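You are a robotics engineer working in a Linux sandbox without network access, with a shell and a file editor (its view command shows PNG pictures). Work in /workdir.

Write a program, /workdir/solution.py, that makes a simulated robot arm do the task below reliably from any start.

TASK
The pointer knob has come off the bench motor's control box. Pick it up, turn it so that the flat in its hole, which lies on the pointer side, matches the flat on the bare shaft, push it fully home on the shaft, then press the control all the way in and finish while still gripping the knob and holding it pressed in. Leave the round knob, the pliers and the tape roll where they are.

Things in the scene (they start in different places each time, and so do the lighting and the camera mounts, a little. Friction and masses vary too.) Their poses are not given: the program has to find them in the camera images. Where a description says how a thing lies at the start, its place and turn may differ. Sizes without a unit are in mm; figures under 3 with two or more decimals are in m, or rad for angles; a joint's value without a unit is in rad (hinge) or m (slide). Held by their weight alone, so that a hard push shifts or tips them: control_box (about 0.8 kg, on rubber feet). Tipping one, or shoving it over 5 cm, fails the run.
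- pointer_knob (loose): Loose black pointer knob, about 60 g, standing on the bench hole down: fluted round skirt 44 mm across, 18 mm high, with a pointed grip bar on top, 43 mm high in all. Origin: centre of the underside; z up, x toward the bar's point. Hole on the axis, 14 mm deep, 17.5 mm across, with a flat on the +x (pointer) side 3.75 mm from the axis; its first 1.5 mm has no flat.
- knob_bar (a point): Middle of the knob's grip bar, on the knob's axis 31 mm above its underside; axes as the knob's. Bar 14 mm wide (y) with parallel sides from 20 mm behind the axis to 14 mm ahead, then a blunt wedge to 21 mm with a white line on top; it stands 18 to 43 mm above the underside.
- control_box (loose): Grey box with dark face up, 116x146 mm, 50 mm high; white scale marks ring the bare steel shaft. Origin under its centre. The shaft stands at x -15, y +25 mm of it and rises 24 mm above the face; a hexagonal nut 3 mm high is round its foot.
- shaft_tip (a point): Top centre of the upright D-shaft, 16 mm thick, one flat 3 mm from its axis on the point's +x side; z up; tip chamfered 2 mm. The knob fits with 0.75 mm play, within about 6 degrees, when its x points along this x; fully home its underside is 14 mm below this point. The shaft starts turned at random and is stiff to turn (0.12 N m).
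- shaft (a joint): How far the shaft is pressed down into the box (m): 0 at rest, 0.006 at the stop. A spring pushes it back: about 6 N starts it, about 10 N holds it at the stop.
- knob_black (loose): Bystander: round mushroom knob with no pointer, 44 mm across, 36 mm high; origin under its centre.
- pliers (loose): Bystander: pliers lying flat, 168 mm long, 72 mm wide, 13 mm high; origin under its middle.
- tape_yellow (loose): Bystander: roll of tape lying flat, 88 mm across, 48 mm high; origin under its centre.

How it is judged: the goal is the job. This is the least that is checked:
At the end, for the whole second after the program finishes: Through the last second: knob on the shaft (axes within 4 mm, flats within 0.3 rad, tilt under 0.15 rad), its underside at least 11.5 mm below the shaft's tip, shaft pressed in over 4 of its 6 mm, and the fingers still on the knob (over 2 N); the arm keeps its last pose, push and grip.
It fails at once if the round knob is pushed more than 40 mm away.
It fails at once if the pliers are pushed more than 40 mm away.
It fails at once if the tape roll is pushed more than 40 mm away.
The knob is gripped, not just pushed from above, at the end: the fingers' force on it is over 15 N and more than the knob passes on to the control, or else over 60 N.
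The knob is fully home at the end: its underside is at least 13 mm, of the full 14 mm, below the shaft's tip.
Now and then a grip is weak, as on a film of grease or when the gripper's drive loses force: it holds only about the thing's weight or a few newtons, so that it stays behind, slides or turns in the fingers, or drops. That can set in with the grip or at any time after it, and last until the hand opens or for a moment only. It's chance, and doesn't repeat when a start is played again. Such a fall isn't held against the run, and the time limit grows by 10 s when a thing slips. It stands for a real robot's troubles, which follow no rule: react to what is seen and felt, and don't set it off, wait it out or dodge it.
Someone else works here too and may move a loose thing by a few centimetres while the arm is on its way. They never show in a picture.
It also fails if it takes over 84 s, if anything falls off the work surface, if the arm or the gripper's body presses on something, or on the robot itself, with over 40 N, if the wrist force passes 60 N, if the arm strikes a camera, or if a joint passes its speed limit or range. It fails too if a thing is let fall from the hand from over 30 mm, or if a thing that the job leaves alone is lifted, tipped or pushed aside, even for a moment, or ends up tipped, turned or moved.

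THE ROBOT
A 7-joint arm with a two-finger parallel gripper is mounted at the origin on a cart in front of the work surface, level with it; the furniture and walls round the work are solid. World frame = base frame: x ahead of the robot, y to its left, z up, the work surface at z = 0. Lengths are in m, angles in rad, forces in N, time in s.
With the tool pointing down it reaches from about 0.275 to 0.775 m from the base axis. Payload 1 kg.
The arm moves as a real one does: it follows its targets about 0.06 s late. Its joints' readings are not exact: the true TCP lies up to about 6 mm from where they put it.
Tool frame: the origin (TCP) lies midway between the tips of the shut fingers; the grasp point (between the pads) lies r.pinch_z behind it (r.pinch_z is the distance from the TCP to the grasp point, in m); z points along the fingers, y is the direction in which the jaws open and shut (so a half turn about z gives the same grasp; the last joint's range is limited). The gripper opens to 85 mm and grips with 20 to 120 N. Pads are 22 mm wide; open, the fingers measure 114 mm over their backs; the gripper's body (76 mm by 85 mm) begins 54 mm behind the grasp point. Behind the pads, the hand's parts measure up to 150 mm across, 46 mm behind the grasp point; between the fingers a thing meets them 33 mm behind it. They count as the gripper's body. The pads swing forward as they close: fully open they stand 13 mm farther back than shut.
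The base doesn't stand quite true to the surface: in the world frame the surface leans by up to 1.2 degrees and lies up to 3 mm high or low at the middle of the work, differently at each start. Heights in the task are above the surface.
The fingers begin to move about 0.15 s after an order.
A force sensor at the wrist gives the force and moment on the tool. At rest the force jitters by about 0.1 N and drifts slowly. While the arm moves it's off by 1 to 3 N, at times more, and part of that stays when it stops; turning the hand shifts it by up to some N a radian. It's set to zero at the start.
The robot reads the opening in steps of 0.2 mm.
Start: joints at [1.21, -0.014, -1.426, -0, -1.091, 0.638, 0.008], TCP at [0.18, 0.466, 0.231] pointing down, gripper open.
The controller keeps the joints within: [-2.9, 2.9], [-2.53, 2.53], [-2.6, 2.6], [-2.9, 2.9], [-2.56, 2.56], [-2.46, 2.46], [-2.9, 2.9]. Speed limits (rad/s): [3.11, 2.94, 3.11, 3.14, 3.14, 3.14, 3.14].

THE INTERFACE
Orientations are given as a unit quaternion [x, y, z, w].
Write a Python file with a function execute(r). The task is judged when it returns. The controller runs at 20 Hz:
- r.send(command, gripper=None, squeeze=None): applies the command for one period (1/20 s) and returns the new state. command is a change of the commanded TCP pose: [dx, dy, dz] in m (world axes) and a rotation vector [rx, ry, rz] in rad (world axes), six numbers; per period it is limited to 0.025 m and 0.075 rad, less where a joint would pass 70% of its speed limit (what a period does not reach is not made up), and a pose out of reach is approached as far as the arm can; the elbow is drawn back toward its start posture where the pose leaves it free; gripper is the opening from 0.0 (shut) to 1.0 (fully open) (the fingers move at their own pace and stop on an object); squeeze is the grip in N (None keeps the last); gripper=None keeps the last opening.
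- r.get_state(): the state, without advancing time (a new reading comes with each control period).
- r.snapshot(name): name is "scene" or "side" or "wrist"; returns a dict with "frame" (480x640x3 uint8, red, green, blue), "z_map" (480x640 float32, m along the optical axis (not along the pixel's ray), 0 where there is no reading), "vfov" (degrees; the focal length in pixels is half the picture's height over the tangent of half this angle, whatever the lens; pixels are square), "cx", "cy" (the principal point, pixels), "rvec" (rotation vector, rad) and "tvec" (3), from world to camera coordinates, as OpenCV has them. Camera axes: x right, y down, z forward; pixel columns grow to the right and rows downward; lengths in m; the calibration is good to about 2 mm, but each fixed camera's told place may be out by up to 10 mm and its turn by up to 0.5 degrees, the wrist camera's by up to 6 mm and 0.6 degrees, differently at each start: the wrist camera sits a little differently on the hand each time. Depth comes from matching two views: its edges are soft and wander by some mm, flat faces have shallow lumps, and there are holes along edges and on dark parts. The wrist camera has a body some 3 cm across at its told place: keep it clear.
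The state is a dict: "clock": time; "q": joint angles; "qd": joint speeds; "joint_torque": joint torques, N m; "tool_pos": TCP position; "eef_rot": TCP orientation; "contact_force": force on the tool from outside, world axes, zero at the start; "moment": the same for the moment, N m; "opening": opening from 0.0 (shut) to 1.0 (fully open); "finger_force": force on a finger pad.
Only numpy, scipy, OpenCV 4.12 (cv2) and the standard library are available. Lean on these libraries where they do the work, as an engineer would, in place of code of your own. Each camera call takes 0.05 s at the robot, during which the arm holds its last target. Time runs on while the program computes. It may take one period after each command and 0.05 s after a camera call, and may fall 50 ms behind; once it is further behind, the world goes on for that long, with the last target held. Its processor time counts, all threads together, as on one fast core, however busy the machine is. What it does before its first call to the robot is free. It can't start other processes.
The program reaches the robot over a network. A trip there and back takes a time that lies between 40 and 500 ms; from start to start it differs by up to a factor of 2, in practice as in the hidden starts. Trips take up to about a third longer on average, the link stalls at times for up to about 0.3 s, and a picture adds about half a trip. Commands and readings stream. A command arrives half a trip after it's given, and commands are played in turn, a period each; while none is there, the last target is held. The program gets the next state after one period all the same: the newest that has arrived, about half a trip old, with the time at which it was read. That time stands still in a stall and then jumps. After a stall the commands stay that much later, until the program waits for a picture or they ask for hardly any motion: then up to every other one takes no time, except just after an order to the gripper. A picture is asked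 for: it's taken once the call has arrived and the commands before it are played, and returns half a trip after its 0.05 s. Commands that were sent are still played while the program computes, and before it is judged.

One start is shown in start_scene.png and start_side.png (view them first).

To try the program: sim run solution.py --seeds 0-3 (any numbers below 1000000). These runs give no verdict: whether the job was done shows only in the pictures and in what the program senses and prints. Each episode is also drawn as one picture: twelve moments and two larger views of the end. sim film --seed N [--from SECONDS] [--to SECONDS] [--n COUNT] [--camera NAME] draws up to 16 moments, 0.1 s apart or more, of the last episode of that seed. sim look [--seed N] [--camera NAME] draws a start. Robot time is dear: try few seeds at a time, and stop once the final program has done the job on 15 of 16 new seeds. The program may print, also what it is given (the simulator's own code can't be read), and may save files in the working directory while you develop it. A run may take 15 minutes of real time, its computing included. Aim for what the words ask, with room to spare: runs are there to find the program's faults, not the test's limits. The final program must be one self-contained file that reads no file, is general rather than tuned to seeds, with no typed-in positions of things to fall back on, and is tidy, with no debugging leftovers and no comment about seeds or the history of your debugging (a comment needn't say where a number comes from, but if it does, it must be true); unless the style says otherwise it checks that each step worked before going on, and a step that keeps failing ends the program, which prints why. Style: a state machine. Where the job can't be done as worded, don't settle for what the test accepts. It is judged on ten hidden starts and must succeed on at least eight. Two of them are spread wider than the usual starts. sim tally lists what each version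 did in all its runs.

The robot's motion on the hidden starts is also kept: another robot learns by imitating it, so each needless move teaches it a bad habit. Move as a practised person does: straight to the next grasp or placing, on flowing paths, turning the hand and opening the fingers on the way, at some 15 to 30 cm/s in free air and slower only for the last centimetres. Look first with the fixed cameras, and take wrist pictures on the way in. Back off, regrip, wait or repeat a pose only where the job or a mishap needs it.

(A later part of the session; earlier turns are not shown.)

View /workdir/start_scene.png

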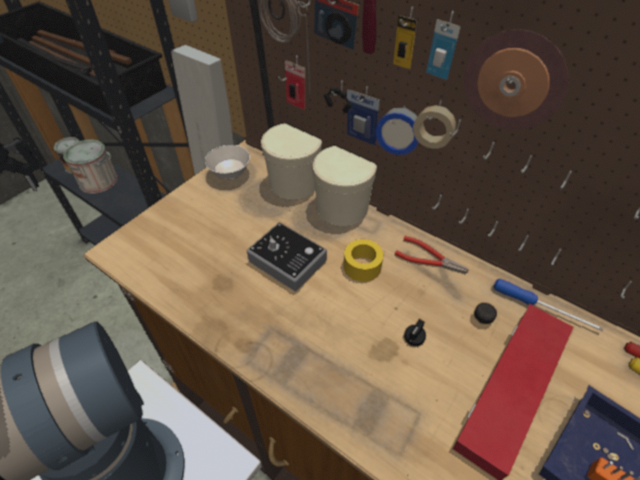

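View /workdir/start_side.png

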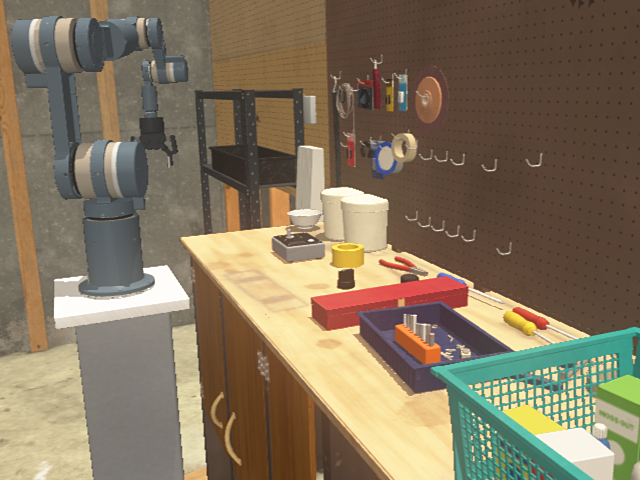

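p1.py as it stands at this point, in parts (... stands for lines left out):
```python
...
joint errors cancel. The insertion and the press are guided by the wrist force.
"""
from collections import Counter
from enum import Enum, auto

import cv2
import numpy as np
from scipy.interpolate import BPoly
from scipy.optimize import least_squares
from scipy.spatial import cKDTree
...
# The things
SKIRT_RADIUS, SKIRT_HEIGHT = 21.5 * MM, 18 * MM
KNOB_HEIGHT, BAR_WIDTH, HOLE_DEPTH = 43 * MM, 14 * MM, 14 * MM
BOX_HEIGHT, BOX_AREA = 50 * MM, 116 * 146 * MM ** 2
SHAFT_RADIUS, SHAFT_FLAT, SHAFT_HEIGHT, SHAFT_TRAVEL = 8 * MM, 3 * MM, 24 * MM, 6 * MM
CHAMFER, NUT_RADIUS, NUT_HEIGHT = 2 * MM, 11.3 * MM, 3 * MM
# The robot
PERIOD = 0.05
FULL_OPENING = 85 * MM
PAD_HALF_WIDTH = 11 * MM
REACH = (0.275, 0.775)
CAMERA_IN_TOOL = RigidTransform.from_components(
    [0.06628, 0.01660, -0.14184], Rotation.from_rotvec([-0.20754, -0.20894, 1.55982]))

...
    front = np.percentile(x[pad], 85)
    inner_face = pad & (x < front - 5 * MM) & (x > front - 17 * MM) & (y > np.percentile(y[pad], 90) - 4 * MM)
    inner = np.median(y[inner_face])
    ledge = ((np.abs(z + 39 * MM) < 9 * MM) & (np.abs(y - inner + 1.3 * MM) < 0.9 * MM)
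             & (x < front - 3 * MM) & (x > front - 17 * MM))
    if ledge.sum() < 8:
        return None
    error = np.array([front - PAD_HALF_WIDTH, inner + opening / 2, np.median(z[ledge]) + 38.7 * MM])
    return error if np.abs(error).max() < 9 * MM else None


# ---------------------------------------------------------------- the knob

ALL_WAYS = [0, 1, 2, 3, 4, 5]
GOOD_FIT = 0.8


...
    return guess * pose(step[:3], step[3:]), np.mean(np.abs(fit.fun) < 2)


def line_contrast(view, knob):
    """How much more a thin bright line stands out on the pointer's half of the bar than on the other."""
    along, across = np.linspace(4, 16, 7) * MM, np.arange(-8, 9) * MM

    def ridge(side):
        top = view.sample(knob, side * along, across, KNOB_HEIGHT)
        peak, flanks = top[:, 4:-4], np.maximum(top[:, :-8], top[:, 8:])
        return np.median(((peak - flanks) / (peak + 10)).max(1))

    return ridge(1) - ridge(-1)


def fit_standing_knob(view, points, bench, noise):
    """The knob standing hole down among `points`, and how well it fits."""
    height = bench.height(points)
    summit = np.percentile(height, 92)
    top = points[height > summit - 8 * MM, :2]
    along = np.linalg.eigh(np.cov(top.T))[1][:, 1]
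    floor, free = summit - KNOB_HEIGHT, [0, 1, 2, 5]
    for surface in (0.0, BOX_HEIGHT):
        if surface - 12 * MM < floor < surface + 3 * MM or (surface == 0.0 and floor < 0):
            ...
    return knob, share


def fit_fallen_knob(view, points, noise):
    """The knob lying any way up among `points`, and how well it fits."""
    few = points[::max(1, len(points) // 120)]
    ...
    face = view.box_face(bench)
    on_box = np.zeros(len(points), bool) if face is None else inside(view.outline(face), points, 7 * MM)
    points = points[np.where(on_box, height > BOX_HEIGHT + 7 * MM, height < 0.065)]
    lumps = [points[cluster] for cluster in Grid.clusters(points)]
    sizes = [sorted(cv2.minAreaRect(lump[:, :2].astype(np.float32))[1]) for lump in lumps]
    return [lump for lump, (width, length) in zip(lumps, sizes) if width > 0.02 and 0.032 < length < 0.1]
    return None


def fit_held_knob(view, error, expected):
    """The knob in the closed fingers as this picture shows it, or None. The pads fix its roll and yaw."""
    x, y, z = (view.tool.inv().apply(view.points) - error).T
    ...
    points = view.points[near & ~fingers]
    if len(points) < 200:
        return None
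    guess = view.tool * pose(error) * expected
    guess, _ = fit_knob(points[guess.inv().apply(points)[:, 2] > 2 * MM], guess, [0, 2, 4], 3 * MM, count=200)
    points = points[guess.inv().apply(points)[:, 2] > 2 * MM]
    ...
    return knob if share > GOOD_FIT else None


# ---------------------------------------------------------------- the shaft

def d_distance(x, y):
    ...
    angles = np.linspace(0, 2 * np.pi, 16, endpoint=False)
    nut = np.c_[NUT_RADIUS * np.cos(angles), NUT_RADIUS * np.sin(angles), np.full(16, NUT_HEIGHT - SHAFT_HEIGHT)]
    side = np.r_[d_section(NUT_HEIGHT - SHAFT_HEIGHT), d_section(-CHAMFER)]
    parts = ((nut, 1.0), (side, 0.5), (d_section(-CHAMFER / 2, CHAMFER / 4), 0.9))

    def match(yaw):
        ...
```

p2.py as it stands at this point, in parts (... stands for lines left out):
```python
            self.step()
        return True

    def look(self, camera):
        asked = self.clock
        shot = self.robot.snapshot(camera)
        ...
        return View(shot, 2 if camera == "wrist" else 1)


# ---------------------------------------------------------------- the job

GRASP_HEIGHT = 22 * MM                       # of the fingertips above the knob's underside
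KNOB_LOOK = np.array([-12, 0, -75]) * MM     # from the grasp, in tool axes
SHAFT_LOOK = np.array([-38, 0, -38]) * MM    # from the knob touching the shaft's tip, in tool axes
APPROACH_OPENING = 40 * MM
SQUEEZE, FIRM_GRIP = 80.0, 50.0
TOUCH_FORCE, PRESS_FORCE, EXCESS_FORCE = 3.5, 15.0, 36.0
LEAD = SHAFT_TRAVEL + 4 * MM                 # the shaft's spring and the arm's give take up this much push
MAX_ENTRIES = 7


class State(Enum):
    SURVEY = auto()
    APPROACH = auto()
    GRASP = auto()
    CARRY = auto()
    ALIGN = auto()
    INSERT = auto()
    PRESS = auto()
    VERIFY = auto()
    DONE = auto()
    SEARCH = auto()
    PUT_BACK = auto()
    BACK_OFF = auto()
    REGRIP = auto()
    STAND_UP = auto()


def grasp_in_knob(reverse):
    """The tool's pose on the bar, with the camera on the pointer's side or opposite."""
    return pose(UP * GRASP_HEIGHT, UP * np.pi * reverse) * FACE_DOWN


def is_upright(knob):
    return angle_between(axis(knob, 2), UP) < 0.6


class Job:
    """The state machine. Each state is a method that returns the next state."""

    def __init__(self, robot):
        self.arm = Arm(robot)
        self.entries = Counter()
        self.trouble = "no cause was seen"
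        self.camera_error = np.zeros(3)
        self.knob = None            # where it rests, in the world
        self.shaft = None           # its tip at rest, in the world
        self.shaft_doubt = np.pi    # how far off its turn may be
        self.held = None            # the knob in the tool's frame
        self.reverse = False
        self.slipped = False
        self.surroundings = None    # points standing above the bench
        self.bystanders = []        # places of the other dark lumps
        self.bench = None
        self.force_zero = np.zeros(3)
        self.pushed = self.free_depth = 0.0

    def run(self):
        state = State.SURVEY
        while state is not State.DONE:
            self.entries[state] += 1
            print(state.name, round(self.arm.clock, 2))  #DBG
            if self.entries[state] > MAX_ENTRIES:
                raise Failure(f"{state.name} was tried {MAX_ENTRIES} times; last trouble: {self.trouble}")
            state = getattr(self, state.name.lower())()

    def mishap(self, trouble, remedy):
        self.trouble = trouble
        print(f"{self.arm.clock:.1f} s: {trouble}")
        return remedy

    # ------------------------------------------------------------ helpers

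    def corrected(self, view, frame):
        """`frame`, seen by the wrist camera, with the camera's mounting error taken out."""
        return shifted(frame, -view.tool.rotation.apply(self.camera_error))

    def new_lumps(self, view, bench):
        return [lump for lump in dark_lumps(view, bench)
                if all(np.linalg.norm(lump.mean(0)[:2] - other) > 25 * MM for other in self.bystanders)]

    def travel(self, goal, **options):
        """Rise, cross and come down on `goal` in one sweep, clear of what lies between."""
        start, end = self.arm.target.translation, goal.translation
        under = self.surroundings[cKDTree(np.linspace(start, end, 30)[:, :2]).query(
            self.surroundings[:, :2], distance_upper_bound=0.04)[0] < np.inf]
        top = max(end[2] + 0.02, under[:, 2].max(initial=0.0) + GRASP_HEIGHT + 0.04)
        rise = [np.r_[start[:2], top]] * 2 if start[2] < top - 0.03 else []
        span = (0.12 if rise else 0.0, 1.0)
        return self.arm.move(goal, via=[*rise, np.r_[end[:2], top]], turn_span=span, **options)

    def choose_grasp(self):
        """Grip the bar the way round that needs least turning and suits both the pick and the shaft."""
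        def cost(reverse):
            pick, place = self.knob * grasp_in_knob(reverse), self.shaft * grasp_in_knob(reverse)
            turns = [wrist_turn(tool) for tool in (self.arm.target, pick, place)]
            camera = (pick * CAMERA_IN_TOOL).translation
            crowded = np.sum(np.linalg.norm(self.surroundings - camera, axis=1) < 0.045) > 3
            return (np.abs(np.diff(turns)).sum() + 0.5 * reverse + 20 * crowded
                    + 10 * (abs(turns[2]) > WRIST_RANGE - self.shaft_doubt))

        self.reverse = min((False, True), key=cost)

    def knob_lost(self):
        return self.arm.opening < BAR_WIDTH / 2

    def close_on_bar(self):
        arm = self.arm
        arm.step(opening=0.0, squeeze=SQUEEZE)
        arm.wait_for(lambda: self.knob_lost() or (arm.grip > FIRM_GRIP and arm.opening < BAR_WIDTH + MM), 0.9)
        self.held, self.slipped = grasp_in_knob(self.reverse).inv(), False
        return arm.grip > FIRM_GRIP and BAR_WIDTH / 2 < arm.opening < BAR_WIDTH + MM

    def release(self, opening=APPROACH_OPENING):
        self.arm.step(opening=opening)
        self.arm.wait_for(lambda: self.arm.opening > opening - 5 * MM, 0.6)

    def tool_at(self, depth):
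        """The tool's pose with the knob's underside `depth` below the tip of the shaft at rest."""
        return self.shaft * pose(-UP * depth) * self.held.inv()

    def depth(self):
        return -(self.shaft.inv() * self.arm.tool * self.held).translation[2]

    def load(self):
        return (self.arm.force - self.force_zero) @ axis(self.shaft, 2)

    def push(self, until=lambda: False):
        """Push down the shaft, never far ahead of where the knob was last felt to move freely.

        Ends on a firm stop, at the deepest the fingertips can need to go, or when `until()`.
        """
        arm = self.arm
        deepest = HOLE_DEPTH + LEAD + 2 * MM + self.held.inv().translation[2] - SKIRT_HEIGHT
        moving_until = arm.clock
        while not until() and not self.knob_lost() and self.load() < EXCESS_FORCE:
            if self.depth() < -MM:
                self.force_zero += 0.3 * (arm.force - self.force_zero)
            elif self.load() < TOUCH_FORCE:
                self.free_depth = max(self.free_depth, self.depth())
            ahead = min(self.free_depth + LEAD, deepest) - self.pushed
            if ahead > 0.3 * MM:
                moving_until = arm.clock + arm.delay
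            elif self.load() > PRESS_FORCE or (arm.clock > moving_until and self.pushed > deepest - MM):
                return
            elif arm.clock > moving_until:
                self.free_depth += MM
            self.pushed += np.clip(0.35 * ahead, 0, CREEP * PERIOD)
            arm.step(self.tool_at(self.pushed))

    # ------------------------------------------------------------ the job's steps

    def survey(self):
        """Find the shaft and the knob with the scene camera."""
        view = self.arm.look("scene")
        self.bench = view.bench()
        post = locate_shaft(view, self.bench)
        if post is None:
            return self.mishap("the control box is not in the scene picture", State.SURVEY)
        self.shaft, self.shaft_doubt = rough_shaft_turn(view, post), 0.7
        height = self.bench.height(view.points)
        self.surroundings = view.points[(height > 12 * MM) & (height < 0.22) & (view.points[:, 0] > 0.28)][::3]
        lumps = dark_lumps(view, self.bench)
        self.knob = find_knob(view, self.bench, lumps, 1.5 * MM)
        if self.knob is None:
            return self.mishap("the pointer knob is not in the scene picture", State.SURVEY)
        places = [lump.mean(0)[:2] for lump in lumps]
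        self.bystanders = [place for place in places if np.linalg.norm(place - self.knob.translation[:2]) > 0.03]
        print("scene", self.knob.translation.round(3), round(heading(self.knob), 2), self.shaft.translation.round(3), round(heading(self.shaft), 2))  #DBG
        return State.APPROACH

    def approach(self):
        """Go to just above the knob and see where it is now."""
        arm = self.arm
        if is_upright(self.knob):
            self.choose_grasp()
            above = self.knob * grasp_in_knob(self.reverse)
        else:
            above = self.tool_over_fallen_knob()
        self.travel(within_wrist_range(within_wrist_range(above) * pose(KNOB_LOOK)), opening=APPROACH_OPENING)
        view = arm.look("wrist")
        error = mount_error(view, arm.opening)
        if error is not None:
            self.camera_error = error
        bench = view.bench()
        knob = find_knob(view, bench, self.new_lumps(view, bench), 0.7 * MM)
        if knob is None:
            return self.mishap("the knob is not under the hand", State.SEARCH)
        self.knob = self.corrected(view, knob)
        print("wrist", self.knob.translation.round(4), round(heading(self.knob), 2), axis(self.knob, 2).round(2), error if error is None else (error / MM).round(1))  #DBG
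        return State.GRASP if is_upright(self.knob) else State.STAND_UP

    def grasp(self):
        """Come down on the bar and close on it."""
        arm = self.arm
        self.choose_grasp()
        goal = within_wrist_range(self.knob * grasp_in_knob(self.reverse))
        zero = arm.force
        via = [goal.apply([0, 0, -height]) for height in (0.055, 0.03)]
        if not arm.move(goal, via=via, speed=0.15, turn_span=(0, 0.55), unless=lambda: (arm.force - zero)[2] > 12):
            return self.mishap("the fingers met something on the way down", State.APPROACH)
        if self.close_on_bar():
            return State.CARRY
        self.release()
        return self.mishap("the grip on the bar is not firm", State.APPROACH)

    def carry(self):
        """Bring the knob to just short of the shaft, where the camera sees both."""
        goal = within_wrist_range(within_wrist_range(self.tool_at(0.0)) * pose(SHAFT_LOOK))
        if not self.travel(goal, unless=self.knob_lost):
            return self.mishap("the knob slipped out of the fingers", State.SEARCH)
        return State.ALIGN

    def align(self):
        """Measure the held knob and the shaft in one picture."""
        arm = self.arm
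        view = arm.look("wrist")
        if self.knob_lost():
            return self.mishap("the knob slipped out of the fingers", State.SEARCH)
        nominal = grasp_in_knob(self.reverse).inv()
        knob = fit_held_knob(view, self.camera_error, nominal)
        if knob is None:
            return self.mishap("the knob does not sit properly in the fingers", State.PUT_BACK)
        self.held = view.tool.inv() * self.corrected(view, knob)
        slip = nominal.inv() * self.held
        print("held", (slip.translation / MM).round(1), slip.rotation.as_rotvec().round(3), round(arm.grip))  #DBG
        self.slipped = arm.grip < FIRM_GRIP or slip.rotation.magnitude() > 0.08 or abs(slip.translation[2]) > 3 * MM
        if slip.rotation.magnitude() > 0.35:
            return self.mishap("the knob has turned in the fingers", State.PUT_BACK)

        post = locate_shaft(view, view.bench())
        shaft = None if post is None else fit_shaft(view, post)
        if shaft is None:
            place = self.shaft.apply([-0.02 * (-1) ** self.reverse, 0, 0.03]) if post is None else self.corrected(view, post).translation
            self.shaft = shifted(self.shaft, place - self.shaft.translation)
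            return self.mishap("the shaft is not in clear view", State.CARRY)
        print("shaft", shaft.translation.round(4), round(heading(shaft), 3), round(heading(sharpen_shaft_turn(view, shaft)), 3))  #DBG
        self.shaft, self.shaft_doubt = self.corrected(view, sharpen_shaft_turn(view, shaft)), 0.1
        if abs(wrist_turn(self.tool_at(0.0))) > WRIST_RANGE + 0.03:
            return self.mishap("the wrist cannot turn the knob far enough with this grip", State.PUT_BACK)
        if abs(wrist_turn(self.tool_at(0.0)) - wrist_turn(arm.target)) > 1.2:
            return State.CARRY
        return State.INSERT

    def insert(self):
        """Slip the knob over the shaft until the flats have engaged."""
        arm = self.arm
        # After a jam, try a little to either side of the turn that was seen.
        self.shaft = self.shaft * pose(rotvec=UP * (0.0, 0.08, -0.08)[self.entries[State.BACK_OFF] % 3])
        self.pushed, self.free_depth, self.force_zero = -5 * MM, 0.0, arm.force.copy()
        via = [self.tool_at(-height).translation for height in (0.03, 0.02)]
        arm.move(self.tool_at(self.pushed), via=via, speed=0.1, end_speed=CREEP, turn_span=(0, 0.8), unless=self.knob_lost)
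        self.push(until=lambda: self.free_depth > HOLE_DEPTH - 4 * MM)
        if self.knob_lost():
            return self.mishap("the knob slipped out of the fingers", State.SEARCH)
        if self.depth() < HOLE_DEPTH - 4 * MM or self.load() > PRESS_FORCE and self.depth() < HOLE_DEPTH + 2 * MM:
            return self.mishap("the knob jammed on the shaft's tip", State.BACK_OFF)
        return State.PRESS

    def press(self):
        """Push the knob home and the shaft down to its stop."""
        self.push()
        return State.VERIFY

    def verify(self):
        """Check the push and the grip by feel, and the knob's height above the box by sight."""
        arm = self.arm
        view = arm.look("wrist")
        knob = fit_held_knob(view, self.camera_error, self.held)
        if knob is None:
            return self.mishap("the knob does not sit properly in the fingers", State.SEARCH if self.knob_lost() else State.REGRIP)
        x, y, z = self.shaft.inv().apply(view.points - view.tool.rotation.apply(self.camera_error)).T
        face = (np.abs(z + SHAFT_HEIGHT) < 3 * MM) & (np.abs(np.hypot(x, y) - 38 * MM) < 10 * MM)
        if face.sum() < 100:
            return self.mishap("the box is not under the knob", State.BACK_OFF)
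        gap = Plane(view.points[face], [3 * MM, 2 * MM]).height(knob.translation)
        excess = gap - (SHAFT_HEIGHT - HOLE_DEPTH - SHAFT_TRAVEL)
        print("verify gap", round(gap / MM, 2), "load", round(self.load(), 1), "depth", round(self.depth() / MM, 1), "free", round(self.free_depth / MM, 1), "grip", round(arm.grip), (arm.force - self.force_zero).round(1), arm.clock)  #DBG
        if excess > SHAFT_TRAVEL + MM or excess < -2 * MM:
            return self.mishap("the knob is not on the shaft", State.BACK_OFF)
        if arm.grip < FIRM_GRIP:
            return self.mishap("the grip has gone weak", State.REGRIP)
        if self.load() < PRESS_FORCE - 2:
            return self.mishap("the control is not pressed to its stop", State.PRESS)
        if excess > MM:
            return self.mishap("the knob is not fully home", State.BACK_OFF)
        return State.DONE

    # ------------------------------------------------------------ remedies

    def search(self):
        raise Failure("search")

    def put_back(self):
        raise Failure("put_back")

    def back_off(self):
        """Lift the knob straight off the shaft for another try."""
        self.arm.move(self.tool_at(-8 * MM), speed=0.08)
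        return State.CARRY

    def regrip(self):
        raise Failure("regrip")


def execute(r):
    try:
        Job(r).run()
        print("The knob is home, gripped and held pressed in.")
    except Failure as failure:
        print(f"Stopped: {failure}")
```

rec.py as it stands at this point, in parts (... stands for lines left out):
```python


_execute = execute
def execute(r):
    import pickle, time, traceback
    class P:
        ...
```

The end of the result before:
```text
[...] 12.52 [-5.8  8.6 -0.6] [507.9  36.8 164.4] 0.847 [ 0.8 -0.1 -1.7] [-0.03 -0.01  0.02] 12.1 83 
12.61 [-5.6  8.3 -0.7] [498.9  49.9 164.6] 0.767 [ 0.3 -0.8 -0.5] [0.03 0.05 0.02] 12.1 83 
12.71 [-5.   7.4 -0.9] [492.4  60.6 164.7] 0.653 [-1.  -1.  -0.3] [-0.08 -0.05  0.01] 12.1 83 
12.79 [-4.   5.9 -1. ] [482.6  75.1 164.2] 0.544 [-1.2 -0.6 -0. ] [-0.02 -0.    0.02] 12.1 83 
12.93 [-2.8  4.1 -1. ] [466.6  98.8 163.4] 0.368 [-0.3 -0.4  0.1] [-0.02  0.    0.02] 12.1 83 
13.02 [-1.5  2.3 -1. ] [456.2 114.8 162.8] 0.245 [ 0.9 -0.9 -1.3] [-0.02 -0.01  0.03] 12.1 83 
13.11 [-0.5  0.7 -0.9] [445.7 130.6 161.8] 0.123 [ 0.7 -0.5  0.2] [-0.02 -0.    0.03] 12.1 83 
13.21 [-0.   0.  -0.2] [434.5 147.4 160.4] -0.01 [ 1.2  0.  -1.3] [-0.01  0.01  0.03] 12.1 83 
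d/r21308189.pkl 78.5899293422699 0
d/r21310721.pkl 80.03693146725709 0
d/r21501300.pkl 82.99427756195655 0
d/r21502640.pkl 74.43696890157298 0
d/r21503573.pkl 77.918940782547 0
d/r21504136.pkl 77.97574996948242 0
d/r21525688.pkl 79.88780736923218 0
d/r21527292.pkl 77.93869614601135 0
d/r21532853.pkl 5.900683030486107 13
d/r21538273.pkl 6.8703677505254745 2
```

```bash
cd /workdir; python3 - <<'E'
s=open('p1.py').read()
def rep(a,b):
    global s
    assert a in s,a
    s=s.replace(a,b)
def between(a,b,new):
    global s
    i=s.index(a);j=s.index(b,i);s=s[:i]+new+s[j:]
between("    ledge = ((np.abs","    return error if",'''    # The pad's rear end is a narrow ledge, where many points share one z.
    strip = z[(np.abs(z + PAD_REAR) < 9 * MM) & (np.abs(y - inner + 0.8 * MM) < 1.2 * MM)
              & (x < front - 3 * MM) & (x > front - 20 * MM)]
    if len(strip) < 30:
        return None
    ledge = strip[np.exp(-((strip[:, None] - strip) / MM) ** 2).sum(1).argmax()]
    error = np.array([front - PAD_HALF_WIDTH, inner + opening / 2, ledge + PAD_REAR])
''')
rep("PAD_HALF_WIDTH = 11 * MM\nREACH = (0.275, 0.775)\n","PAD_HALF_WIDTH, FINGER_THICKNESS = 11 * MM, 14.5 * MM\nAPPROACH_OPENING = 40 * MM\nPAD_REAR = 39.5 * MM    # behind the TCP, at that opening\n")
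rep("BOX_HEIGHT, BOX_AREA = 50 * MM, 116 * 146 * MM ** 2","BOX_HEIGHT = 50 * MM")
rep("11.3 * MM","12 * MM");rep("(side, 0.5)","(side, 0.4)")
between("def line_contrast","def fit_standing",'''def line_contrast(view, knob):
    """How much brighter the bar's middle line is on the pointer's half than on the other."""
    along, across = np.linspace(3, 14, 7) * MM, np.linspace(-1, 1, 5) * MM
    ahead, behind = (view.sample(knob, side * along, across, KNOB_HEIGHT).mean() for side in (1, -1))
    return (ahead - behind) / (ahead + behind + 1)


''')
between("    floor, free = summit","def fit_fallen",'''    floor, free = max(summit - KNOB_HEIGHT, 0.0), [0, 1, 2, 5]
    for surface in (0.0, BOX_HEIGHT):
        if surface - 8 * MM < floor < surface + 3 * MM:
            floor, free = surface, [0, 1, 5]
    guess = standing(bench.point(top.mean(0), floor), bench.normal, azimuth(along))
    knob, share = fit_knob(points, guess, free, noise)
    if line_contrast(view, knob) < 0:
        knob, share = fit_knob(points, knob * pose(rotvec=UP * np.pi), free, noise)
    return knob, share if line_contrast(view, knob) > 0.06 else 0.0


''')
between("    lumps = [points[cluster] for","def fit_held",'''    lumps = []
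    for cluster in Grid.clusters(points):
        lump = points[cluster]
        width, length = sorted(cv2.minAreaRect(lump[:, :2].astype(np.float32))[1])
        if width > 0.018 and 0.032 < length < 0.12:
            lumps.append(lump)
            if length > 0.07:    # it may be two things side by side
                halves = kmeans2(lump[:, :2], 2, minit="++", rng=0)[1]
                lumps += [lump[halves == i] for i in (0, 1)]
    return [lump for lump in lumps if len(lump) > 40]


def best_fit(fits):
    """The pose with the best share, if that is good enough."""
    knob, share = max(fits, key=lambda fit: fit[1], default=(None, 0.0))
    print("fit", round(share, 2))  #DBG
    return knob if share > GOOD_FIT else None


''')
rep("GOOD_FIT = 0.8","GOOD_FIT = 0.78")
rep("from scipy.interpolate","from scipy.cluster.vq import kmeans2\nfrom scipy.interpolate")
between("    guess = view.tool * pose(error) * expected","# ---------------------------------------------------------------- the shaft",'''    for slide, pitch in ((0, 0), (-10 * MM, 0), (-5 * MM, 0.3), (-5 * MM, -0.3)):
        knob = view.tool * pose(error) * expected * pose(UP * (slide + 0.03), [0, pitch, 0]) * pose(UP * -0.03)
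        for free, noise, count in (([0, 2, 4], 3 * MM, 200), ([0, 1, 2, 4], 0.7 * MM, 1500)):
            above_underside = points[knob.inv().apply(points)[:, 2] > 2 * MM]
            if len(above_underside) < 200:
                return None
            knob, share = fit_knob(above_underside, knob, free, noise, count)
        print("heldfit", round(share, 2))  #DBG
        if share > GOOD_FIT:
            return knob
    return None


''')
open('p1.py','w').write(s)

s=open('p2.py').read()
rep("1.35, 3.5","1.42, 3.5")
between("    def look(self","# ---------------------------------------------------------------- the job",'''    def open(self, opening):
        self.step(opening=opening)
        self.wait_for(lambda: self.opening > opening - 4 * MM, 0.6)

    def feel_down(self, distance):
        """Sink by at most `distance`, keeping close to the readings, until something is touched."""
        start, zero, sunk = self.target, self.force, 0.0
        deadline = self.clock + 5.0
        while sunk < distance and (self.force - zero)[2] < 4.0 and self.clock < deadline:
            seen = max(0.0, start.translation[2] - self.tool.translation[2])
            sunk += np.clip(seen + 3 * MM - sunk, 0, 0.5 * MM)
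            self.step(shifted(start, -UP * sunk))

    def look(self, camera):
        asked = self.clock
        shot = self.robot.snapshot(camera)
        self.state = self.robot.get_state()
        self.delay = np.clip(self.clock - asked, 0.25, 1.0)
        miss = self.target.inv() * self.tool
        if np.linalg.norm(miss.translation) > 12 * MM or miss.rotation.magnitude() > 0.1:
            print("resync", miss.translation, miss.rotation.as_rotvec())  #DBG
            self.target = self.tool    # the controller could not follow all the way
        return View(shot, 2 if camera == "wrist" else 1)


''')
between("# ---------------------------------------------------------------- the job","def execute",'''# ---------------------------------------------------------------- the job

GRASP_HEIGHT = 23 * MM                       # of the fingertips above the knob's underside
KNOB_LOOK = np.array([-12, 0, -75]) * MM     # from the grasp, in tool axes
SHAFT_LOOK = np.array([-38, 0, -38]) * MM    # from the knob touching the shaft's tip, in tool axes
SQUEEZE, FIRM_GRIP = 80.0, 50.0
TOUCH_FORCE, PRESS_FORCE, EXCESS_FORCE = 3.5, 15.0, 36.0
LEAD = SHAFT_TRAVEL + 4 * MM                 # the shaft's spring and the arm's give take up this much push
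MAX_ENTRIES = 7

# Balls round the camera, the knuckles, the gripper's body and the wrist: x, y, z, radius in tool axes.
HAND_BALLS = np.array([[*CAMERA_IN_TOOL.translation, 0.045], [0, 0.04, -0.07, 0.03], [0, -0.04, -0.07, 0.03],
                       [0, 0, -0.11, 0.055], [0, 0, -0.19, 0.055], [0, 0, -0.27, 0.06], [0, 0, -0.35, 0.09]])


class State(Enum):
    SURVEY = auto()
    APPROACH = auto()
    GRASP = auto()
    CARRY = auto()
    ALIGN = auto()
    INSERT = auto()
    PRESS = auto()
    VERIFY = auto()
    DONE = auto()
    # Remedies for mishaps
    SEARCH = auto()
    STAND_UP = auto()
    PUT_BACK = auto()
    BACK_OFF = auto()
    REGRIP = auto()


def bar_grasp(reverse, pitch):
    """The tool in the knob's frame: camera on the pointer's side or opposite, leaning back by `pitch`."""
    height = GRASP_HEIGHT + PAD_HALF_WIDTH * np.sin(pitch)
    return pose(UP * height, UP * np.pi * reverse) * FACE_DOWN * pose(rotvec=[0, pitch, 0])


def skirt_grasp(knob, pitch):
    """The tool across the skirt of a fallen knob, camera on the bar's side, leaning back by `pitch`."""
    upward = axis(knob, 2)
    yaw = azimuth(upward) if upward[2] > -0.97 else heading(knob) + np.pi / 2
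    over = within_wrist_range(standing(knob.apply(UP * 13 * MM), UP, yaw) * FACE_DOWN)
    return over * pose(rotvec=[0, pitch, 0]) * pose(UP * 7 * MM)


def lean_of(knob):
    return angle_between(axis(knob, 2), UP)


def is_upright(knob):
    return lean_of(knob) < 0.6


class Job:
    """The state machine. Each state is the method of the same name, which returns the next state."""

    def __init__(self, robot):
        self.arm = Arm(robot)
        self.home = self.arm.target
        self.entries = Counter()
        self.trouble = "none seen"
        self.camera_error = np.zeros(3)
        self.bench = None
        self.surroundings = None            # a tree of the points that stand above the bench
        self.bystanders = []                # places of the other dark lumps
        self.knob = None                    # where it last rested
        self.shaft = None                   # the tip, not pressed
        self.shaft_doubt = 0.6              # how far off the shaft's turn may be
        self.grasp_pose = None              # the tool in the knob's frame, as planned
        self.held = None                    # the knob in the tool's frame, as last measured
        self.grasp_opening = APPROACH_OPENING
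        self.search_place = None
        self.failed_searches = 0
        self.force_zero = np.zeros(3)
        self.pushed = 0.0                   # commanded depth of the knob's underside below the tip
        self.free_depth = 0.0               # the greatest depth reached without resistance

    def run(self):
        state = State.SURVEY
        while state is not State.DONE:
            self.entries[state] += 1
            print(state.name, round(self.arm.clock, 2))  #DBG
            if self.entries[state] > MAX_ENTRIES:
                raise Failure(f"{state.name} was tried {MAX_ENTRIES} times; last trouble: {self.trouble}")
            state = getattr(self, state.name.lower())()

    def mishap(self, trouble, remedy):
        self.trouble = trouble
        print(f"{self.arm.clock:.1f} s: {trouble}")
        return remedy

    # ------------------------------------------------------------ seeing

    def corrected(self, view, frame):
        """`frame`, seen by the wrist camera, with the camera's mounting error taken out."""
        return shifted(frame, -view.tool.rotation.apply(self.camera_error))

    def find_knob(self, view, noise):
        """The pointer knob in `view`, standing or fallen, or None."""
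        bench = view.bench()
        lumps = dark_lumps(view, bench)
        knob = best_fit(fit_standing_knob(view, lump, bench, noise) for lump in lumps)
        if knob is not None:
            return knob
        new = [lump for lump in lumps
               if all(np.linalg.norm(lump.mean(0)[:2] - other) > 20 * MM for other in self.bystanders)]
        new.sort(key=lambda lump: np.linalg.norm(lump.mean(0)[:2] - self.search_place[:2]))
        return best_fit(fit_fallen_knob(view, lump, noise) for lump in new[:3])

    # ------------------------------------------------------------ planning

    def crowding(self, tool):
        """How deep, in sum, the hand at this pose reaches into the room kept round other things."""
        distances = self.surroundings.query(tool.apply(HAND_BALLS[:, :3]), distance_upper_bound=0.1)[0]
        return np.maximum(HAND_BALLS[:, 3] - distances, 0).sum()

    def plan_grasp(self):
        """Choose the grip on the bar that needs least turning and suits both the pick and the shaft."""
        def cost(option):
            pick, place = self.knob * bar_grasp(*option), self.shaft * bar_grasp(*option)
            turns = [wrist_turn(tool) for tool in (self.arm.target, pick, place)]
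            out_of_range = abs(turns[2]) > WRIST_RANGE - self.shaft_doubt
            return (np.abs(np.diff(turns)).sum() + 0.5 * option[0] + 3 * option[1] + 12 * out_of_range
                    + 500 * (self.crowding(within_wrist_range(pick)) + self.crowding(place)))

        self.grasp_pose = bar_grasp(*min(product((0, 1), (0.0, 0.15, 0.3)), key=cost))
        print("grasp", self.grasp_pose.rotation.as_euler("xyz").round(2))  #DBG
        return within_wrist_range(self.knob * self.grasp_pose)

    def travel(self, goal, **options):
        """Rise, cross and come down on `goal` in one sweep, clear of what lies between."""
        start, end = self.arm.target.translation, goal.translation
        things = self.surroundings.data[self.surroundings.data[:, 2] < 0.2]
        line = cKDTree(np.linspace(start, end, 30)[:, :2])
        under = things[line.query(things[:, :2], distance_upper_bound=0.04)[0] < np.inf]
        top = max(end[2] + 0.02, under[:, 2].max(initial=0.0) + GRASP_HEIGHT + 0.04)
        if np.linalg.norm((end - start)[:2]) < 0.06:
            top = max(start[2], end[2])
        via = [np.r_[start[:2], top]] * 2 if start[2] < top - 0.03 else []
        span = (0.12 if via else 0.0, 1.0)
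        via += [np.r_[end[:2], top]] * (2 if end[2] < top - 0.03 else 1)
        return self.arm.move(goal, via=via, turn_span=span, **options)

    # ------------------------------------------------------------ feeling

    def knob_lost(self):
        return self.arm.opening < BAR_WIDTH / 2

    def lost(self):
        self.search_place = self.arm.tool.translation
        return self.mishap("the knob slipped out of the fingers", State.SEARCH)

    def close_on(self, width):
        """Shut the fingers. True if they hold something of that width firmly."""
        arm = self.arm

        def holds():
            return arm.grip > FIRM_GRIP and width - 5 * MM < arm.opening < width + MM

        arm.step(opening=0.0, squeeze=SQUEEZE)
        arm.wait_for(lambda: self.knob_lost() or holds(), 0.7)
        return holds()

    def tool_at(self, depth):
        """The tool's pose with the knob's underside `depth` below the shaft's unpressed tip."""
        return self.shaft * pose(-UP * depth) * self.held.inv()

    def depth(self):
        return -(self.shaft.inv() * self.arm.tool * self.held).translation[2]

    def load(self):
        return (self.arm.force - self.force_zero) @ axis(self.shaft, 2)

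    def push(self, until=lambda: False):
        """Push down the shaft, never far ahead of where the knob was last felt to move freely.

        Ends on a firm stop, at the deepest the hand can need to go, or when `until()`.
        """
        arm = self.arm
        possible_slide = self.held.inv().translation[2] - SKIRT_HEIGHT
        deepest = HOLE_DEPTH + LEAD + possible_slide + 2 * MM
        settled_at = arm.clock + arm.delay
        while not until() and not self.knob_lost() and self.load() < EXCESS_FORCE:
            if self.depth() < -3 * MM and abs(self.load()) < TOUCH_FORCE:
                self.force_zero = 0.7 * self.force_zero + 0.3 * arm.force
            elif self.load() < TOUCH_FORCE:
                self.free_depth = max(self.free_depth, self.depth())
            ahead = min(self.free_depth + LEAD, deepest) - self.pushed
            if ahead > 0.3 * MM:
                settled_at = arm.clock + arm.delay
            elif self.load() > PRESS_FORCE or (arm.clock > settled_at and self.pushed > deepest - MM):
                return
            elif arm.clock > settled_at:
                self.free_depth += MM
            self.pushed += np.clip(0.35 * ahead, 0, CREEP * PERIOD)
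            arm.step(self.tool_at(self.pushed))

    # ------------------------------------------------------------ the job's states

    def survey(self):
        """Find the shaft, the knob and what stands round them with the scene camera."""
        view = self.arm.look("scene")
        self.bench = view.bench()
        post = locate_shaft(view, self.bench)
        if post is None:
            return self.mishap("the control box is not in the scene picture", State.SURVEY)
        self.shaft = rough_shaft_turn(view, standing(post.translation, self.bench.normal, 0.0))
        lumps = dark_lumps(view, self.bench)
        self.knob = best_fit(fit_standing_knob(view, lump, self.bench, 1.5 * MM) for lump in lumps)

        height = self.bench.height(view.points)
        things = view.points[(height > 12 * MM) & (height < 0.45) & (view.points[:, 0] > 0.28)][::5]
        if self.knob is None:
            self.surroundings, self.search_place = cKDTree(things), self.shaft.translation
            return self.mishap("the pointer knob is not in the scene picture", State.SEARCH)
        place = self.knob.translation[:2]
        self.surroundings = cKDTree(things[np.linalg.norm(things[:, :2] - place, axis=1) > 0.035])
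        self.bystanders = [p for p in (lump.mean(0)[:2] for lump in lumps) if np.linalg.norm(p - place) > 0.035]
        print("scene", self.knob.translation.round(3), round(heading(self.knob), 2), self.shaft.translation.round(3), round(heading(self.shaft), 2))  #DBG
        return State.APPROACH

    def approach(self):
        """Go to just above the knob and see where it is now."""
        arm = self.arm
        grasp = self.plan_grasp() if is_upright(self.knob) else skirt_grasp(self.knob, 0.0) * pose(UP * -0.02)
        self.travel(within_wrist_range(grasp * pose(KNOB_LOOK)), opening=APPROACH_OPENING)
        view = arm.look("wrist")
        error = mount_error(view, arm.opening)
        if error is not None and abs(arm.opening - APPROACH_OPENING) < MM:
            self.camera_error = error
        self.search_place = self.knob.translation
        knob = self.find_knob(view, 0.7 * MM)
        if knob is None:
            return self.mishap("the knob is not under the hand", State.SEARCH)
        self.knob, self.failed_searches = self.corrected(view, knob), 0
        print("wrist", self.knob.translation.round(4), round(heading(self.knob), 2), axis(self.knob, 2).round(2), error if error is None else (error / MM).round(1))  #DBG
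        if not is_upright(knob):
            return self.mishap("the knob has fallen over", State.STAND_UP)

        # Open no wider than the things beside the bar allow.
        x, y, z = knob.inv().apply(view.points).T
        beside = np.sort(np.abs(y[(np.abs(x) < 16 * MM) & (np.abs(y) > 23 * MM) & (z > 19 * MM) & (z < 55 * MM)]))
        room = 2 * (beside[20] - FINGER_THICKNESS - 4 * MM) if len(beside) > 20 else np.inf
        self.grasp_opening = np.clip(room, BAR_WIDTH + 6 * MM, APPROACH_OPENING)
        return State.GRASP

    def grasp(self):
        """Come down on the bar and close on it."""
        arm = self.arm
        goal = self.plan_grasp()
        if (abs(wrist_turn(goal) - wrist_turn(arm.target)) > 0.9
                or np.linalg.norm((goal.translation - arm.target.translation)[:2]) > 0.09):
            return self.mishap("the knob lies otherwise than it seemed", State.APPROACH)
        zero = arm.force
        via = [goal.apply(-UP * height) for height in (0.055, 0.03)]
        if not arm.move(goal, self.grasp_opening, unless=lambda: (arm.force - zero)[2] > 12,
                        via=via, speed=0.15, turn_span=(0, 0.55)):
            return self.mishap("the fingers met something on the way down", State.APPROACH)
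        self.held = self.grasp_pose.inv()
        if not self.close_on(BAR_WIDTH):
            arm.open(self.grasp_opening)
            return self.mishap("the grip on the bar is not firm", State.APPROACH)
        seat = self.knob * pose(UP * HOLE_DEPTH)
        if np.linalg.norm(seat.translation - self.shaft.translation) < 5 * MM:
            self.shaft, self.pushed, self.free_depth, self.force_zero = seat, HOLE_DEPTH, HOLE_DEPTH, zero
            return State.PRESS
        return State.CARRY

    def carry(self):
        """Bring the knob to just short of the shaft, where the camera sees both."""
        goal = within_wrist_range(within_wrist_range(self.tool_at(0.0)) * pose(SHAFT_LOOK))
        return State.ALIGN if self.travel(goal, unless=self.knob_lost) else self.lost()

    def align(self):
        """Measure the held knob and the shaft in one picture."""
        arm = self.arm
        view = arm.look("wrist")
        if self.knob_lost():
            return self.lost()
        knob = fit_held_knob(view, self.camera_error, self.grasp_pose.inv())
        if knob is None:
            self.held = None
            return self.mishap("the knob does not sit properly in the fingers", State.PUT_BACK)
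        self.held = view.tool.inv() * self.corrected(view, knob)
        slip = self.grasp_pose * self.held
        print("held", (slip.translation / MM).round(1), slip.rotation.as_rotvec().round(3), round(arm.grip))  #DBG
        if slip.rotation.magnitude() > 0.35:
            return self.mishap("the knob has turned in the fingers", State.PUT_BACK)
        if arm.grip < FIRM_GRIP and self.entries[State.BACK_OFF]:
            return self.mishap("the grip is too weak to guide the knob", State.PUT_BACK)

        post = locate_shaft(view, view.bench())
        if post is None:
            self.shaft = shifted(self.shaft, axis(view.tool, 0) * -0.02 + UP * 0.03)
            return self.mishap("the shaft is hidden", State.CARRY)
        shaft = fit_shaft(view, post)
        if shaft is None:
            place = self.corrected(view, post).translation - axis(view.tool, 0) * 0.008
            self.shaft = shifted(self.shaft, place - self.shaft.translation)
            return self.mishap("the shaft is not in clear view", State.CARRY)
        print("shaft", shaft.translation.round(4), round(heading(shaft), 3), round(heading(sharpen_shaft_turn(view, shaft)), 3))  #DBG
        self.shaft, self.shaft_doubt = self.corrected(view, sharpen_shaft_turn(view, shaft)), 0.1
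        turn = wrist_turn(self.tool_at(0.0))
        if abs(turn) > WRIST_RANGE + 0.03:
            return self.mishap("the wrist cannot turn the knob far enough with this grip", State.PUT_BACK)
        return State.INSERT if abs(turn - wrist_turn(arm.target)) < 1.2 else State.CARRY

    def insert(self):
        """Slip the knob over the shaft until the flats have engaged."""
        arm = self.arm
        # After a jam, try a little to either side of the turn that was seen.
        self.shaft = self.shaft * pose(rotvec=UP * (0.0, 0.08, -0.08)[self.entries[State.BACK_OFF] % 3])
        self.pushed, self.free_depth, self.force_zero = -6 * MM, 0.0, arm.force
        via = [self.tool_at(-height).translation for height in (0.03, 0.02)]
        if not arm.move(within_wrist_range(self.tool_at(self.pushed)), unless=self.knob_lost,
                        via=via, speed=0.1, end_speed=CREEP, turn_span=(0, 0.8)):
            return self.lost()
        engaged = HOLE_DEPTH - 4 * MM
        self.push(until=lambda: self.free_depth > engaged)
        return State.PRESS if self.free_depth > engaged else State.VERIFY

    def press(self):
        """Push the knob home and the shaft down to its stop."""
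        self.push()
        return State.VERIFY

    def verify(self):
        """Check the knob's height above the box by sight, and the push and the grip by feel."""
        arm = self.arm
        view = arm.look("wrist")
        if self.knob_lost():
            return self.lost()
        knob = fit_held_knob(view, self.camera_error, self.held)
        x, y, z = self.shaft.inv().apply(view.points - view.tool.rotation.apply(self.camera_error)).T
        face = (np.abs(z + SHAFT_HEIGHT) < 3 * MM) & (np.abs(np.hypot(x, y) - 38 * MM) < 10 * MM)
        if knob is None or face.sum() < 100:
            return self.mishap("the knob does not stand on the box as it should", State.BACK_OFF)
        gap = Plane(view.points[face], [3 * MM, 2 * MM]).height(knob.translation)
        missing = gap - (SHAFT_HEIGHT - HOLE_DEPTH - SHAFT_TRAVEL)
        print("verify gap", round(gap / MM, 2), "load", round(self.load(), 1), "depth", round(self.depth() / MM, 1), "free", round(self.free_depth / MM, 1), "grip", round(arm.grip), (arm.force - self.force_zero).round(1), round(arm.clock, 1))  #DBG
        if not -2 * MM < missing < SHAFT_TRAVEL + MM:
            return self.mishap("the knob is not on the shaft", State.BACK_OFF)
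        if arm.grip < FIRM_GRIP:
            return self.mishap("the grip has gone weak", State.REGRIP)
        if self.load() < PRESS_FORCE - 2:
            return self.mishap("the control is not pressed to its stop", State.PRESS)
        if missing > MM:
            return self.mishap("the knob is not fully home", State.BACK_OFF)
        return State.DONE

    # ------------------------------------------------------------ remedies

    def search(self):
        """Look for the knob: from afar, then from above where it was lost, then with the arm out of the way."""
        arm, attempt = self.arm, self.failed_searches % 3
        self.failed_searches += 1
        if attempt == 1:
            above = np.r_[self.search_place[:2], 0.26]
            self.travel(standing(above, UP, azimuth(above) + np.clip(wrist_turn(arm.target), -2, 2)) * FACE_DOWN,
                        opening=FULL_OPENING)
        elif attempt == 2:
            self.travel(self.home)
        knob = self.find_knob(arm.look("wrist"), 0.8 * MM) if attempt == 1 else self.find_knob(arm.look("scene"), 1.5 * MM)
        if knob is None:
            return self.mishap("the knob is not to be seen", State.SEARCH)
        self.knob = knob
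        print("found", knob.translation.round(3), axis(knob, 2).round(2))  #DBG
        return State.APPROACH

    def stand_up(self):
        """Take a fallen knob by its skirt and set it down so nearly upright that it settles on its base."""
        arm = self.arm
        needed = lean_of(self.knob) - 0.4

        def pick_cost(pitch):
            tool = skirt_grasp(self.knob, pitch)
            wrist_radius = np.linalg.norm(tool.apply(HAND_BALLS[-1, :3])[:2])
            return 100 * self.crowding(tool) + 5 * (not 0.28 < wrist_radius < 0.72) + abs(needed + pitch - 0.8)

        pitch = min(np.linspace(0, -0.75, 6), key=pick_cost)
        pick = skirt_grasp(self.knob, pitch)
        via = [pick.apply(-UP * height) for height in (0.09, 0.05)]
        arm.move(pick, 2 * SKIRT_RADIUS + 18 * MM, via=via, speed=0.12, turn_span=(0, 0.55))
        held = pick.inv() * self.knob
        if not self.close_on(2 * SKIRT_RADIUS + MM):
            arm.open(FULL_OPENING * 0.75)
            return self.mishap("the grip on the skirt is not firm", State.APPROACH)

        def setting_down(xy):
            tool = standing(np.r_[xy, 0], UP, azimuth(xy)) * FACE_DOWN * pose(rotvec=[0, min(needed + pitch, 1.05), 0])
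            lowest = (tool * held).apply(KNOB_CORNERS)[:, 2].min()
            return shifted(tool, UP * (self.bench.point(xy)[2] - lowest + 0.012))

        def place_cost(xy):
            room = self.surroundings.query(np.r_[xy, 0.02])[0]
            return (np.linalg.norm(xy - pick.translation[:2]) + 20 * max(0.07 - room, 0)
                    + 20 * self.crowding(setting_down(xy)))

        bearings = azimuth(pick.translation) + np.linspace(-0.6, 0.6, 13)
        place = setting_down(min((radius * np.array([np.cos(a), np.sin(a)])
                                  for radius, a in product((0.54, 0.58, 0.62), bearings)), key=place_cost))
        print("standup", round(lean_of(self.knob), 2), pitch, place.translation.round(3), round(lean_of(place * held), 2))  #DBG
        via = [np.r_[tool.translation[:2], 0.17] for tool in (pick, pick, place, place)]
        if not arm.move(place, unless=self.knob_lost, via=via, turn_span=(0.15, 0.85)):
            return self.lost()
        arm.wait_for(lambda: np.linalg.norm(arm.tool.translation - place.translation) < 2 * MM, 0.5)
        arm.feel_down(0.025)
        arm.open(FULL_OPENING * 0.75)
        released = arm.target * held
        self.knob = standing(self.bench.point(released.translation), self.bench.normal, azimuth(released.translation))
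        clear = arm.target * pose(-UP * 0.05)
        arm.move(shifted(clear, UP * 0.06), via=[clear.translation])
        return State.APPROACH

    def put_back(self):
        """Set the knob down where it was picked up, to take it afresh."""
        arm = self.arm
        held, margin = (self.grasp_pose.inv(), 18 * MM) if self.held is None else (self.held, 3 * MM)
        goal = within_wrist_range(shifted(self.knob * held.inv(), UP * margin))
        if not self.travel(goal, unless=self.knob_lost):
            return self.lost()
        arm.feel_down(margin)
        arm.open(self.grasp_opening)
        return State.APPROACH

    def back_off(self):
        """Lift the knob straight off the shaft for another try."""
        return State.CARRY if self.arm.move(self.tool_at(-12 * MM), unless=self.knob_lost, speed=0.08) else self.lost()

    def regrip(self):
        """Let go of the knob, which stays on the shaft, and grip it afresh."""
        arm = self.arm
        arm.open(BAR_WIDTH + 10 * MM)
        self.held = self.grasp_pose.inv()
        self.pushed = self.free_depth = HOLE_DEPTH
        arm.move(self.tool_at(HOLE_DEPTH), speed=0.05)
        if not self.close_on(BAR_WIDTH):
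            return self.lost() if self.knob_lost() else self.mishap("the grip is still not firm", State.REGRIP)
        return State.PRESS


''')
open('p2.py','w').write(s)
s=open('p1.py').read()
rep("from enum import Enum, auto\n","from enum import Enum, auto\nfrom itertools import product\n")
rep("GOOD_FIT = 0.78\n",'''GOOD_FIT = 0.78
KNOB_CORNERS = np.array([[SKIRT_RADIUS * np.cos(a), SKIRT_RADIUS * np.sin(a), z]
                         for a, z in product(np.linspace(0, 2 * np.pi, 24), (0, SKIRT_HEIGHT))]
                        + list(product((-20 * MM, 20 * MM), (-BAR_WIDTH / 2, BAR_WIDTH / 2), [KNOB_HEIGHT])))
''')
open('p1.py','w').write(s)
E
cat p1.py p2.py rec.py > dev.py; sim run dev.py --seeds 9-16 | grep -v drawn
```

```text
seed 9: ran (11.93 s, 0.3 s of it while the program computed)
  peaks (forces smoothed over 0.04 s; joint_speed as a share of its limit): {'wrist_N': 29.07, 'joint_speed': 0.37}; upsets: ['pointer_knob was moved 22 mm at 2.4 s']
  printed:
    SURVEY 0.0
    fit 0.92
    scene [0.597 0.262 0.005] -0.04 [ 0.479 -0.066  0.08 ] -0.26
    APPROACH 0.36
    grasp [ 3.14 -0.3   0.  ]
    fit 0.93
    wrist [0.5857 0.2437 0.0028] -0.02 [0.   0.01 1.  ] [-0.1  4.  -0.8]
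    GRASP 3.11
    grasp [ 3.14 -0.3   0.  ]
    CARRY 4.7
    ALIGN 6.58
    heldfit 0.92
    held [ 1.6 -0.1  2.4] [ 0.    -0.003  0.   ] 82
    shaft [ 0.4871 -0.0734  0.081 ] 0.043 0.043
    INSERT 7.14
    PRESS 9.28
    VERIFY 9.95
    heldfit 0.92
    verify gap 3.55 load 27.0 depth 21.1 free 14.3 grip 86 [-12.2   0.8  27. ] 10.4
    The knob is home, gripped and held pressed in.
    d/r21833212.pkl
seed 10: stopped at 4.17 s: the arm or the gripper's body pressed on something with over 40 N (gripper body on canister_a_c27) (4.17 s, 0.13 s of it while the program computed)
  peaks (forces smoothed over 0.04 s; joint_speed as a share of its limit): {'wrist_N': 55.12, 'joint_speed': 0.37}
  printed:
    SURVEY 0.0
    fit 0.85
    scene [0.618 0.221 0.014] 2.07 [ 0.54  -0.137  0.084] 0.26
    APPROACH 0.38
    grasp [3.14 0.   0.  ]
    fit 0.96
    wrist [0.6197 0.2139 0.007 ] 1.93 [ 0.02 -0.01  1.  ] [-3.8 -2.2  3.9]
    GRASP 3.5
    grasp [ 3.14 -0.3   0.  ]
seed 11: ran (18.23 s, 0.23 s of it while the program computed)
  peaks (forces smoothed over 0.04 s; joint_speed as a share of its limit): {'wrist_N': 23.44, 'joint_speed': 0.34}
  printed:
    SURVEY 0.0
    fit 0.93
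    scene [ 0.56  -0.196 -0.003] 2.87 [0.441 0.232 0.067] -0.52
    APPROACH 0.35
    grasp [3.14 0.   3.14]
    fit 0.94
    wrist [ 0.568  -0.1979  0.0034] 2.81 [-0.01  0.01  1.  ] [-4.9  3.2  3.7]
    GRASP 4.15
    grasp [3.14 0.   3.14]
    CARRY 5.6
    6.6 s: the knob slipped out of the fingers
    SEARCH 6.6
    fit 0.92
    found [ 0.559 -0.197 -0.003] [-0.01  0.01  1.  ]
    APPROACH 7.15
    grasp [3.14 0.   3.14]
    fit 0.96
    wrist [ 0.5673 -0.1977  0.0034] 2.8 [-0.01  0.01  1.  ] [-5.1  3.   3.7]
    GRASP 8.53
    grasp [3.14 0.   3.14]
    CARRY 10.03
    ALIGN 12.93
    heldfit 0.96
    held [-0.8  0.1  0.2] [-0.    -0.002 -0.   ] 80
    shaft [0.4621 0.2345 0.0702] -0.201 -0.201
    INSERT 13.5
    PRESS 15.64
    VERIFY 16.25
    heldfit 0.93
    verify gap 3.75 load 22.9 depth 20.4 free 13.6 grip 84 [-4.3 -5.  22.9] 16.8
    The knob is home, gripped and held pressed in.
    d/r21862126.pkl
seed 12: ran (13.31 s, 0.29 s of it while the program computed)
  peaks (forces smoothed over 0.04 s; joint_speed as a share of its limit): {'wrist_N': 23.06, 'joint_speed': 0.56}
  printed:
    SURVEY 0.0
    fit 0.94
    scene [ 0.573  0.182 -0.003] -2.13 [ 0.547 -0.132  0.074] 0.0
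    APPROACH 0.34
    grasp [3.14 0.   0.  ]
    fit 0.95
    wrist [0.5718 0.1812 0.0045] -2.29 [-0.02  0.01  1.  ] [ 1.7  1.2 -2.7]
    GRASP 3.98
    grasp [3.14 0.   0.  ]
    CARRY 5.68
    ALIGN 8.03
    heldfit 0.94
    held [-0.5  0.   0.3] [0.   0.01 0.  ] 81
    shaft [ 0.5502 -0.1323  0.0841] 0.103 0.145
    INSERT 8.59
    PRESS 10.7
    VERIFY 11.29
    heldfit 0.95
    verify gap 3.66 load 23.2 depth 20.3 free 13.9 grip 84 [-5.8  0.2 23.1] 11.9
    The knob is home, gripped and held pressed in.
    d/r21834771.pkl
seed 13: ran (11.72 s, 0.15 s of it while the program computed)
  peaks (forces smoothed over 0.04 s; joint_speed as a share of its limit): {'wrist_N': 23.31, 'joint_speed': 0.21}; upsets: ['pointer_knob was moved 32 mm at 2.1 s']
  printed:
    SURVEY 0.0
    fit 0.89
    scene [0.551 0.123 0.003] 1.14 [ 0.433 -0.106  0.077] 0.26
    APPROACH 0.36
    grasp [3.14 0.   0.  ]
    fit 0.96
    wrist [0.5381 0.0925 0.0059] 1.12 [ 0.   -0.01  1.  ] [-0.3  4.6 -1.6]
    GRASP 3.29
    grasp [3.14 0.   0.  ]
    CARRY 4.79
    ALIGN 6.44
    heldfit 0.96
    held [-0.4 -0.1  0.5] [0.    0.004 0.   ] 80
    shaft [ 0.4404 -0.1143  0.0818] 0.326 0.312
    INSERT 7.07
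    PRESS 9.11
    VERIFY 9.72
    heldfit 0.96
    verify gap 3.48 load 23.7 depth 21.0 free 13.9 grip 83 [-4.4  1.3 23.7] 10.3
    The knob is home, gripped and held pressed in.
    d/r21841446.pkl
seed 14: ran (16.89 s, 0.17 s of it while the program computed)
  peaks (forces smoothed over 0.04 s; joint_speed as a share of its limit): {'wrist_N': 25.79, 'joint_speed': 0.46}
  printed:
    SURVEY 0.0
    fit 0.97
    scene [ 0.542 -0.244  0.002] -1.04 [0.406 0.174 0.075] -1.83
    APPROACH 0.43
    grasp [3.14 0.   0.  ]
    fit 0.94
    wrist [ 0.5426 -0.255   0.0066] -1.08 [-0.02  0.01  1.  ] [-2.9  3.   0.1]
    GRASP 4.36
    grasp [3.14 0.   0.  ]
    CARRY 5.95
    ALIGN 8.32
    heldfit 0.96
    held [1.6 0.  0.9] [ 0. -0.  0.] 81
    shaft [0.4107 0.1682 0.076 ] 0.702 0.702
    CARRY 8.96
    ALIGN 11.21
    heldfit 0.96
    held [ 1.6 -0.1  0.9] [0.    0.001 0.   ] 80
    shaft [0.4121 0.1611 0.0759] 0.753 0.725
    INSERT 11.87
    PRESS 14.12
    VERIFY 14.78
    heldfit 0.96
    verify gap 3.56 load 25.8 depth 20.6 free 13.7 grip 84 [-5.  -2.8 25.7] 15.4
    The knob is home, gripped and held pressed in.
    d/r21857575.pkl
seed 15: ran (20.15 s, 0.19 s of it while the program computed)
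  peaks (forces smoothed over 0.04 s; joint_speed as a share of its limit): {'wrist_N': 24.18, 'joint_speed': 0.34}
  printed:
    SURVEY 0.0
    fit 0.95
    scene [ 0.472 -0.186 -0.009] -1.78 [0.403 0.154 0.072] -0.26
    APPROACH 0.56
    grasp [3.14 0.   0.  ]
    fit 0.94
    wrist [ 0.4739 -0.1854 -0.0017] -1.75 [-0.01 -0.02  1.  ] [ 0.6 -3.9 -2.8]
    GRASP 4.52
    grasp [3.14 0.   0.  ]
    CARRY 6.17
    ALIGN 8.19
    heldfit 0.97
    held [ 0.7 -0.   0.8] [ 0.     0.007 -0.   ] 8
    shaft [0.4091 0.1614 0.08  ] 0.131 0.131
    INSERT 9.21
    PRESS 11.8
    VERIFY 12.81
    heldfit 0.97
    verify gap 3.61 load 24.0 depth 24.3 free 17.7 grip 15 [-0.6 -6.3 23.8] 13.7
    13.7 s: the grip has gone weak
    REGRIP 13.65
    PRESS 15.51
    VERIFY 17.79
    heldfit 0.97
    verify gap 3.76 load 16.3 depth 22.6 free 16.8 grip 83 [-5.1 -2.2 16.3] 18.6
    The knob is home, gripped and held pressed in.
    d/r21874438.pkl
seed 16: ran (11.68 s, 0.17 s of it while the program computed)
  peaks (forces smoothed over 0.04 s; joint_speed as a share of its limit): {'wrist_N': 21.72, 'joint_speed': 0.21}; upsets: ['pointer_knob was moved 20 mm at 1.8 s']
  printed:
    SURVEY 0.0
    fit 0.95
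    scene [ 0.482  0.224 -0.001] 0.21 [ 0.541 -0.167  0.074] -0.0
    APPROACH 0.36
    grasp [3.14 0.   0.  ]
    fit 0.94
    wrist [0.4984 0.2128 0.0056] -0.02 [0.   0.01 1.  ] [-3.4  0.5 -1.8]
    GRASP 2.91
    grasp [3.14 0.   0.  ]
    CARRY 4.64
    ALIGN 6.71
    heldfit 0.96
    held [ 0.7 -0.   0. ] [-0.     0.009  0.   ] 80
    shaft [ 0.5374 -0.1738  0.085 ] 0.164 0.192
    INSERT 7.22
    PRESS 9.16
    VERIFY 9.7
    heldfit 0.95
    verify gap 3.68 load 22.1 depth 20.2 free 13.4 grip 83 [-4.6  1.3 22.1] 10.2
    The knob is home, gripped and held pressed in.
    d/r21861185.pkl
8 run
```

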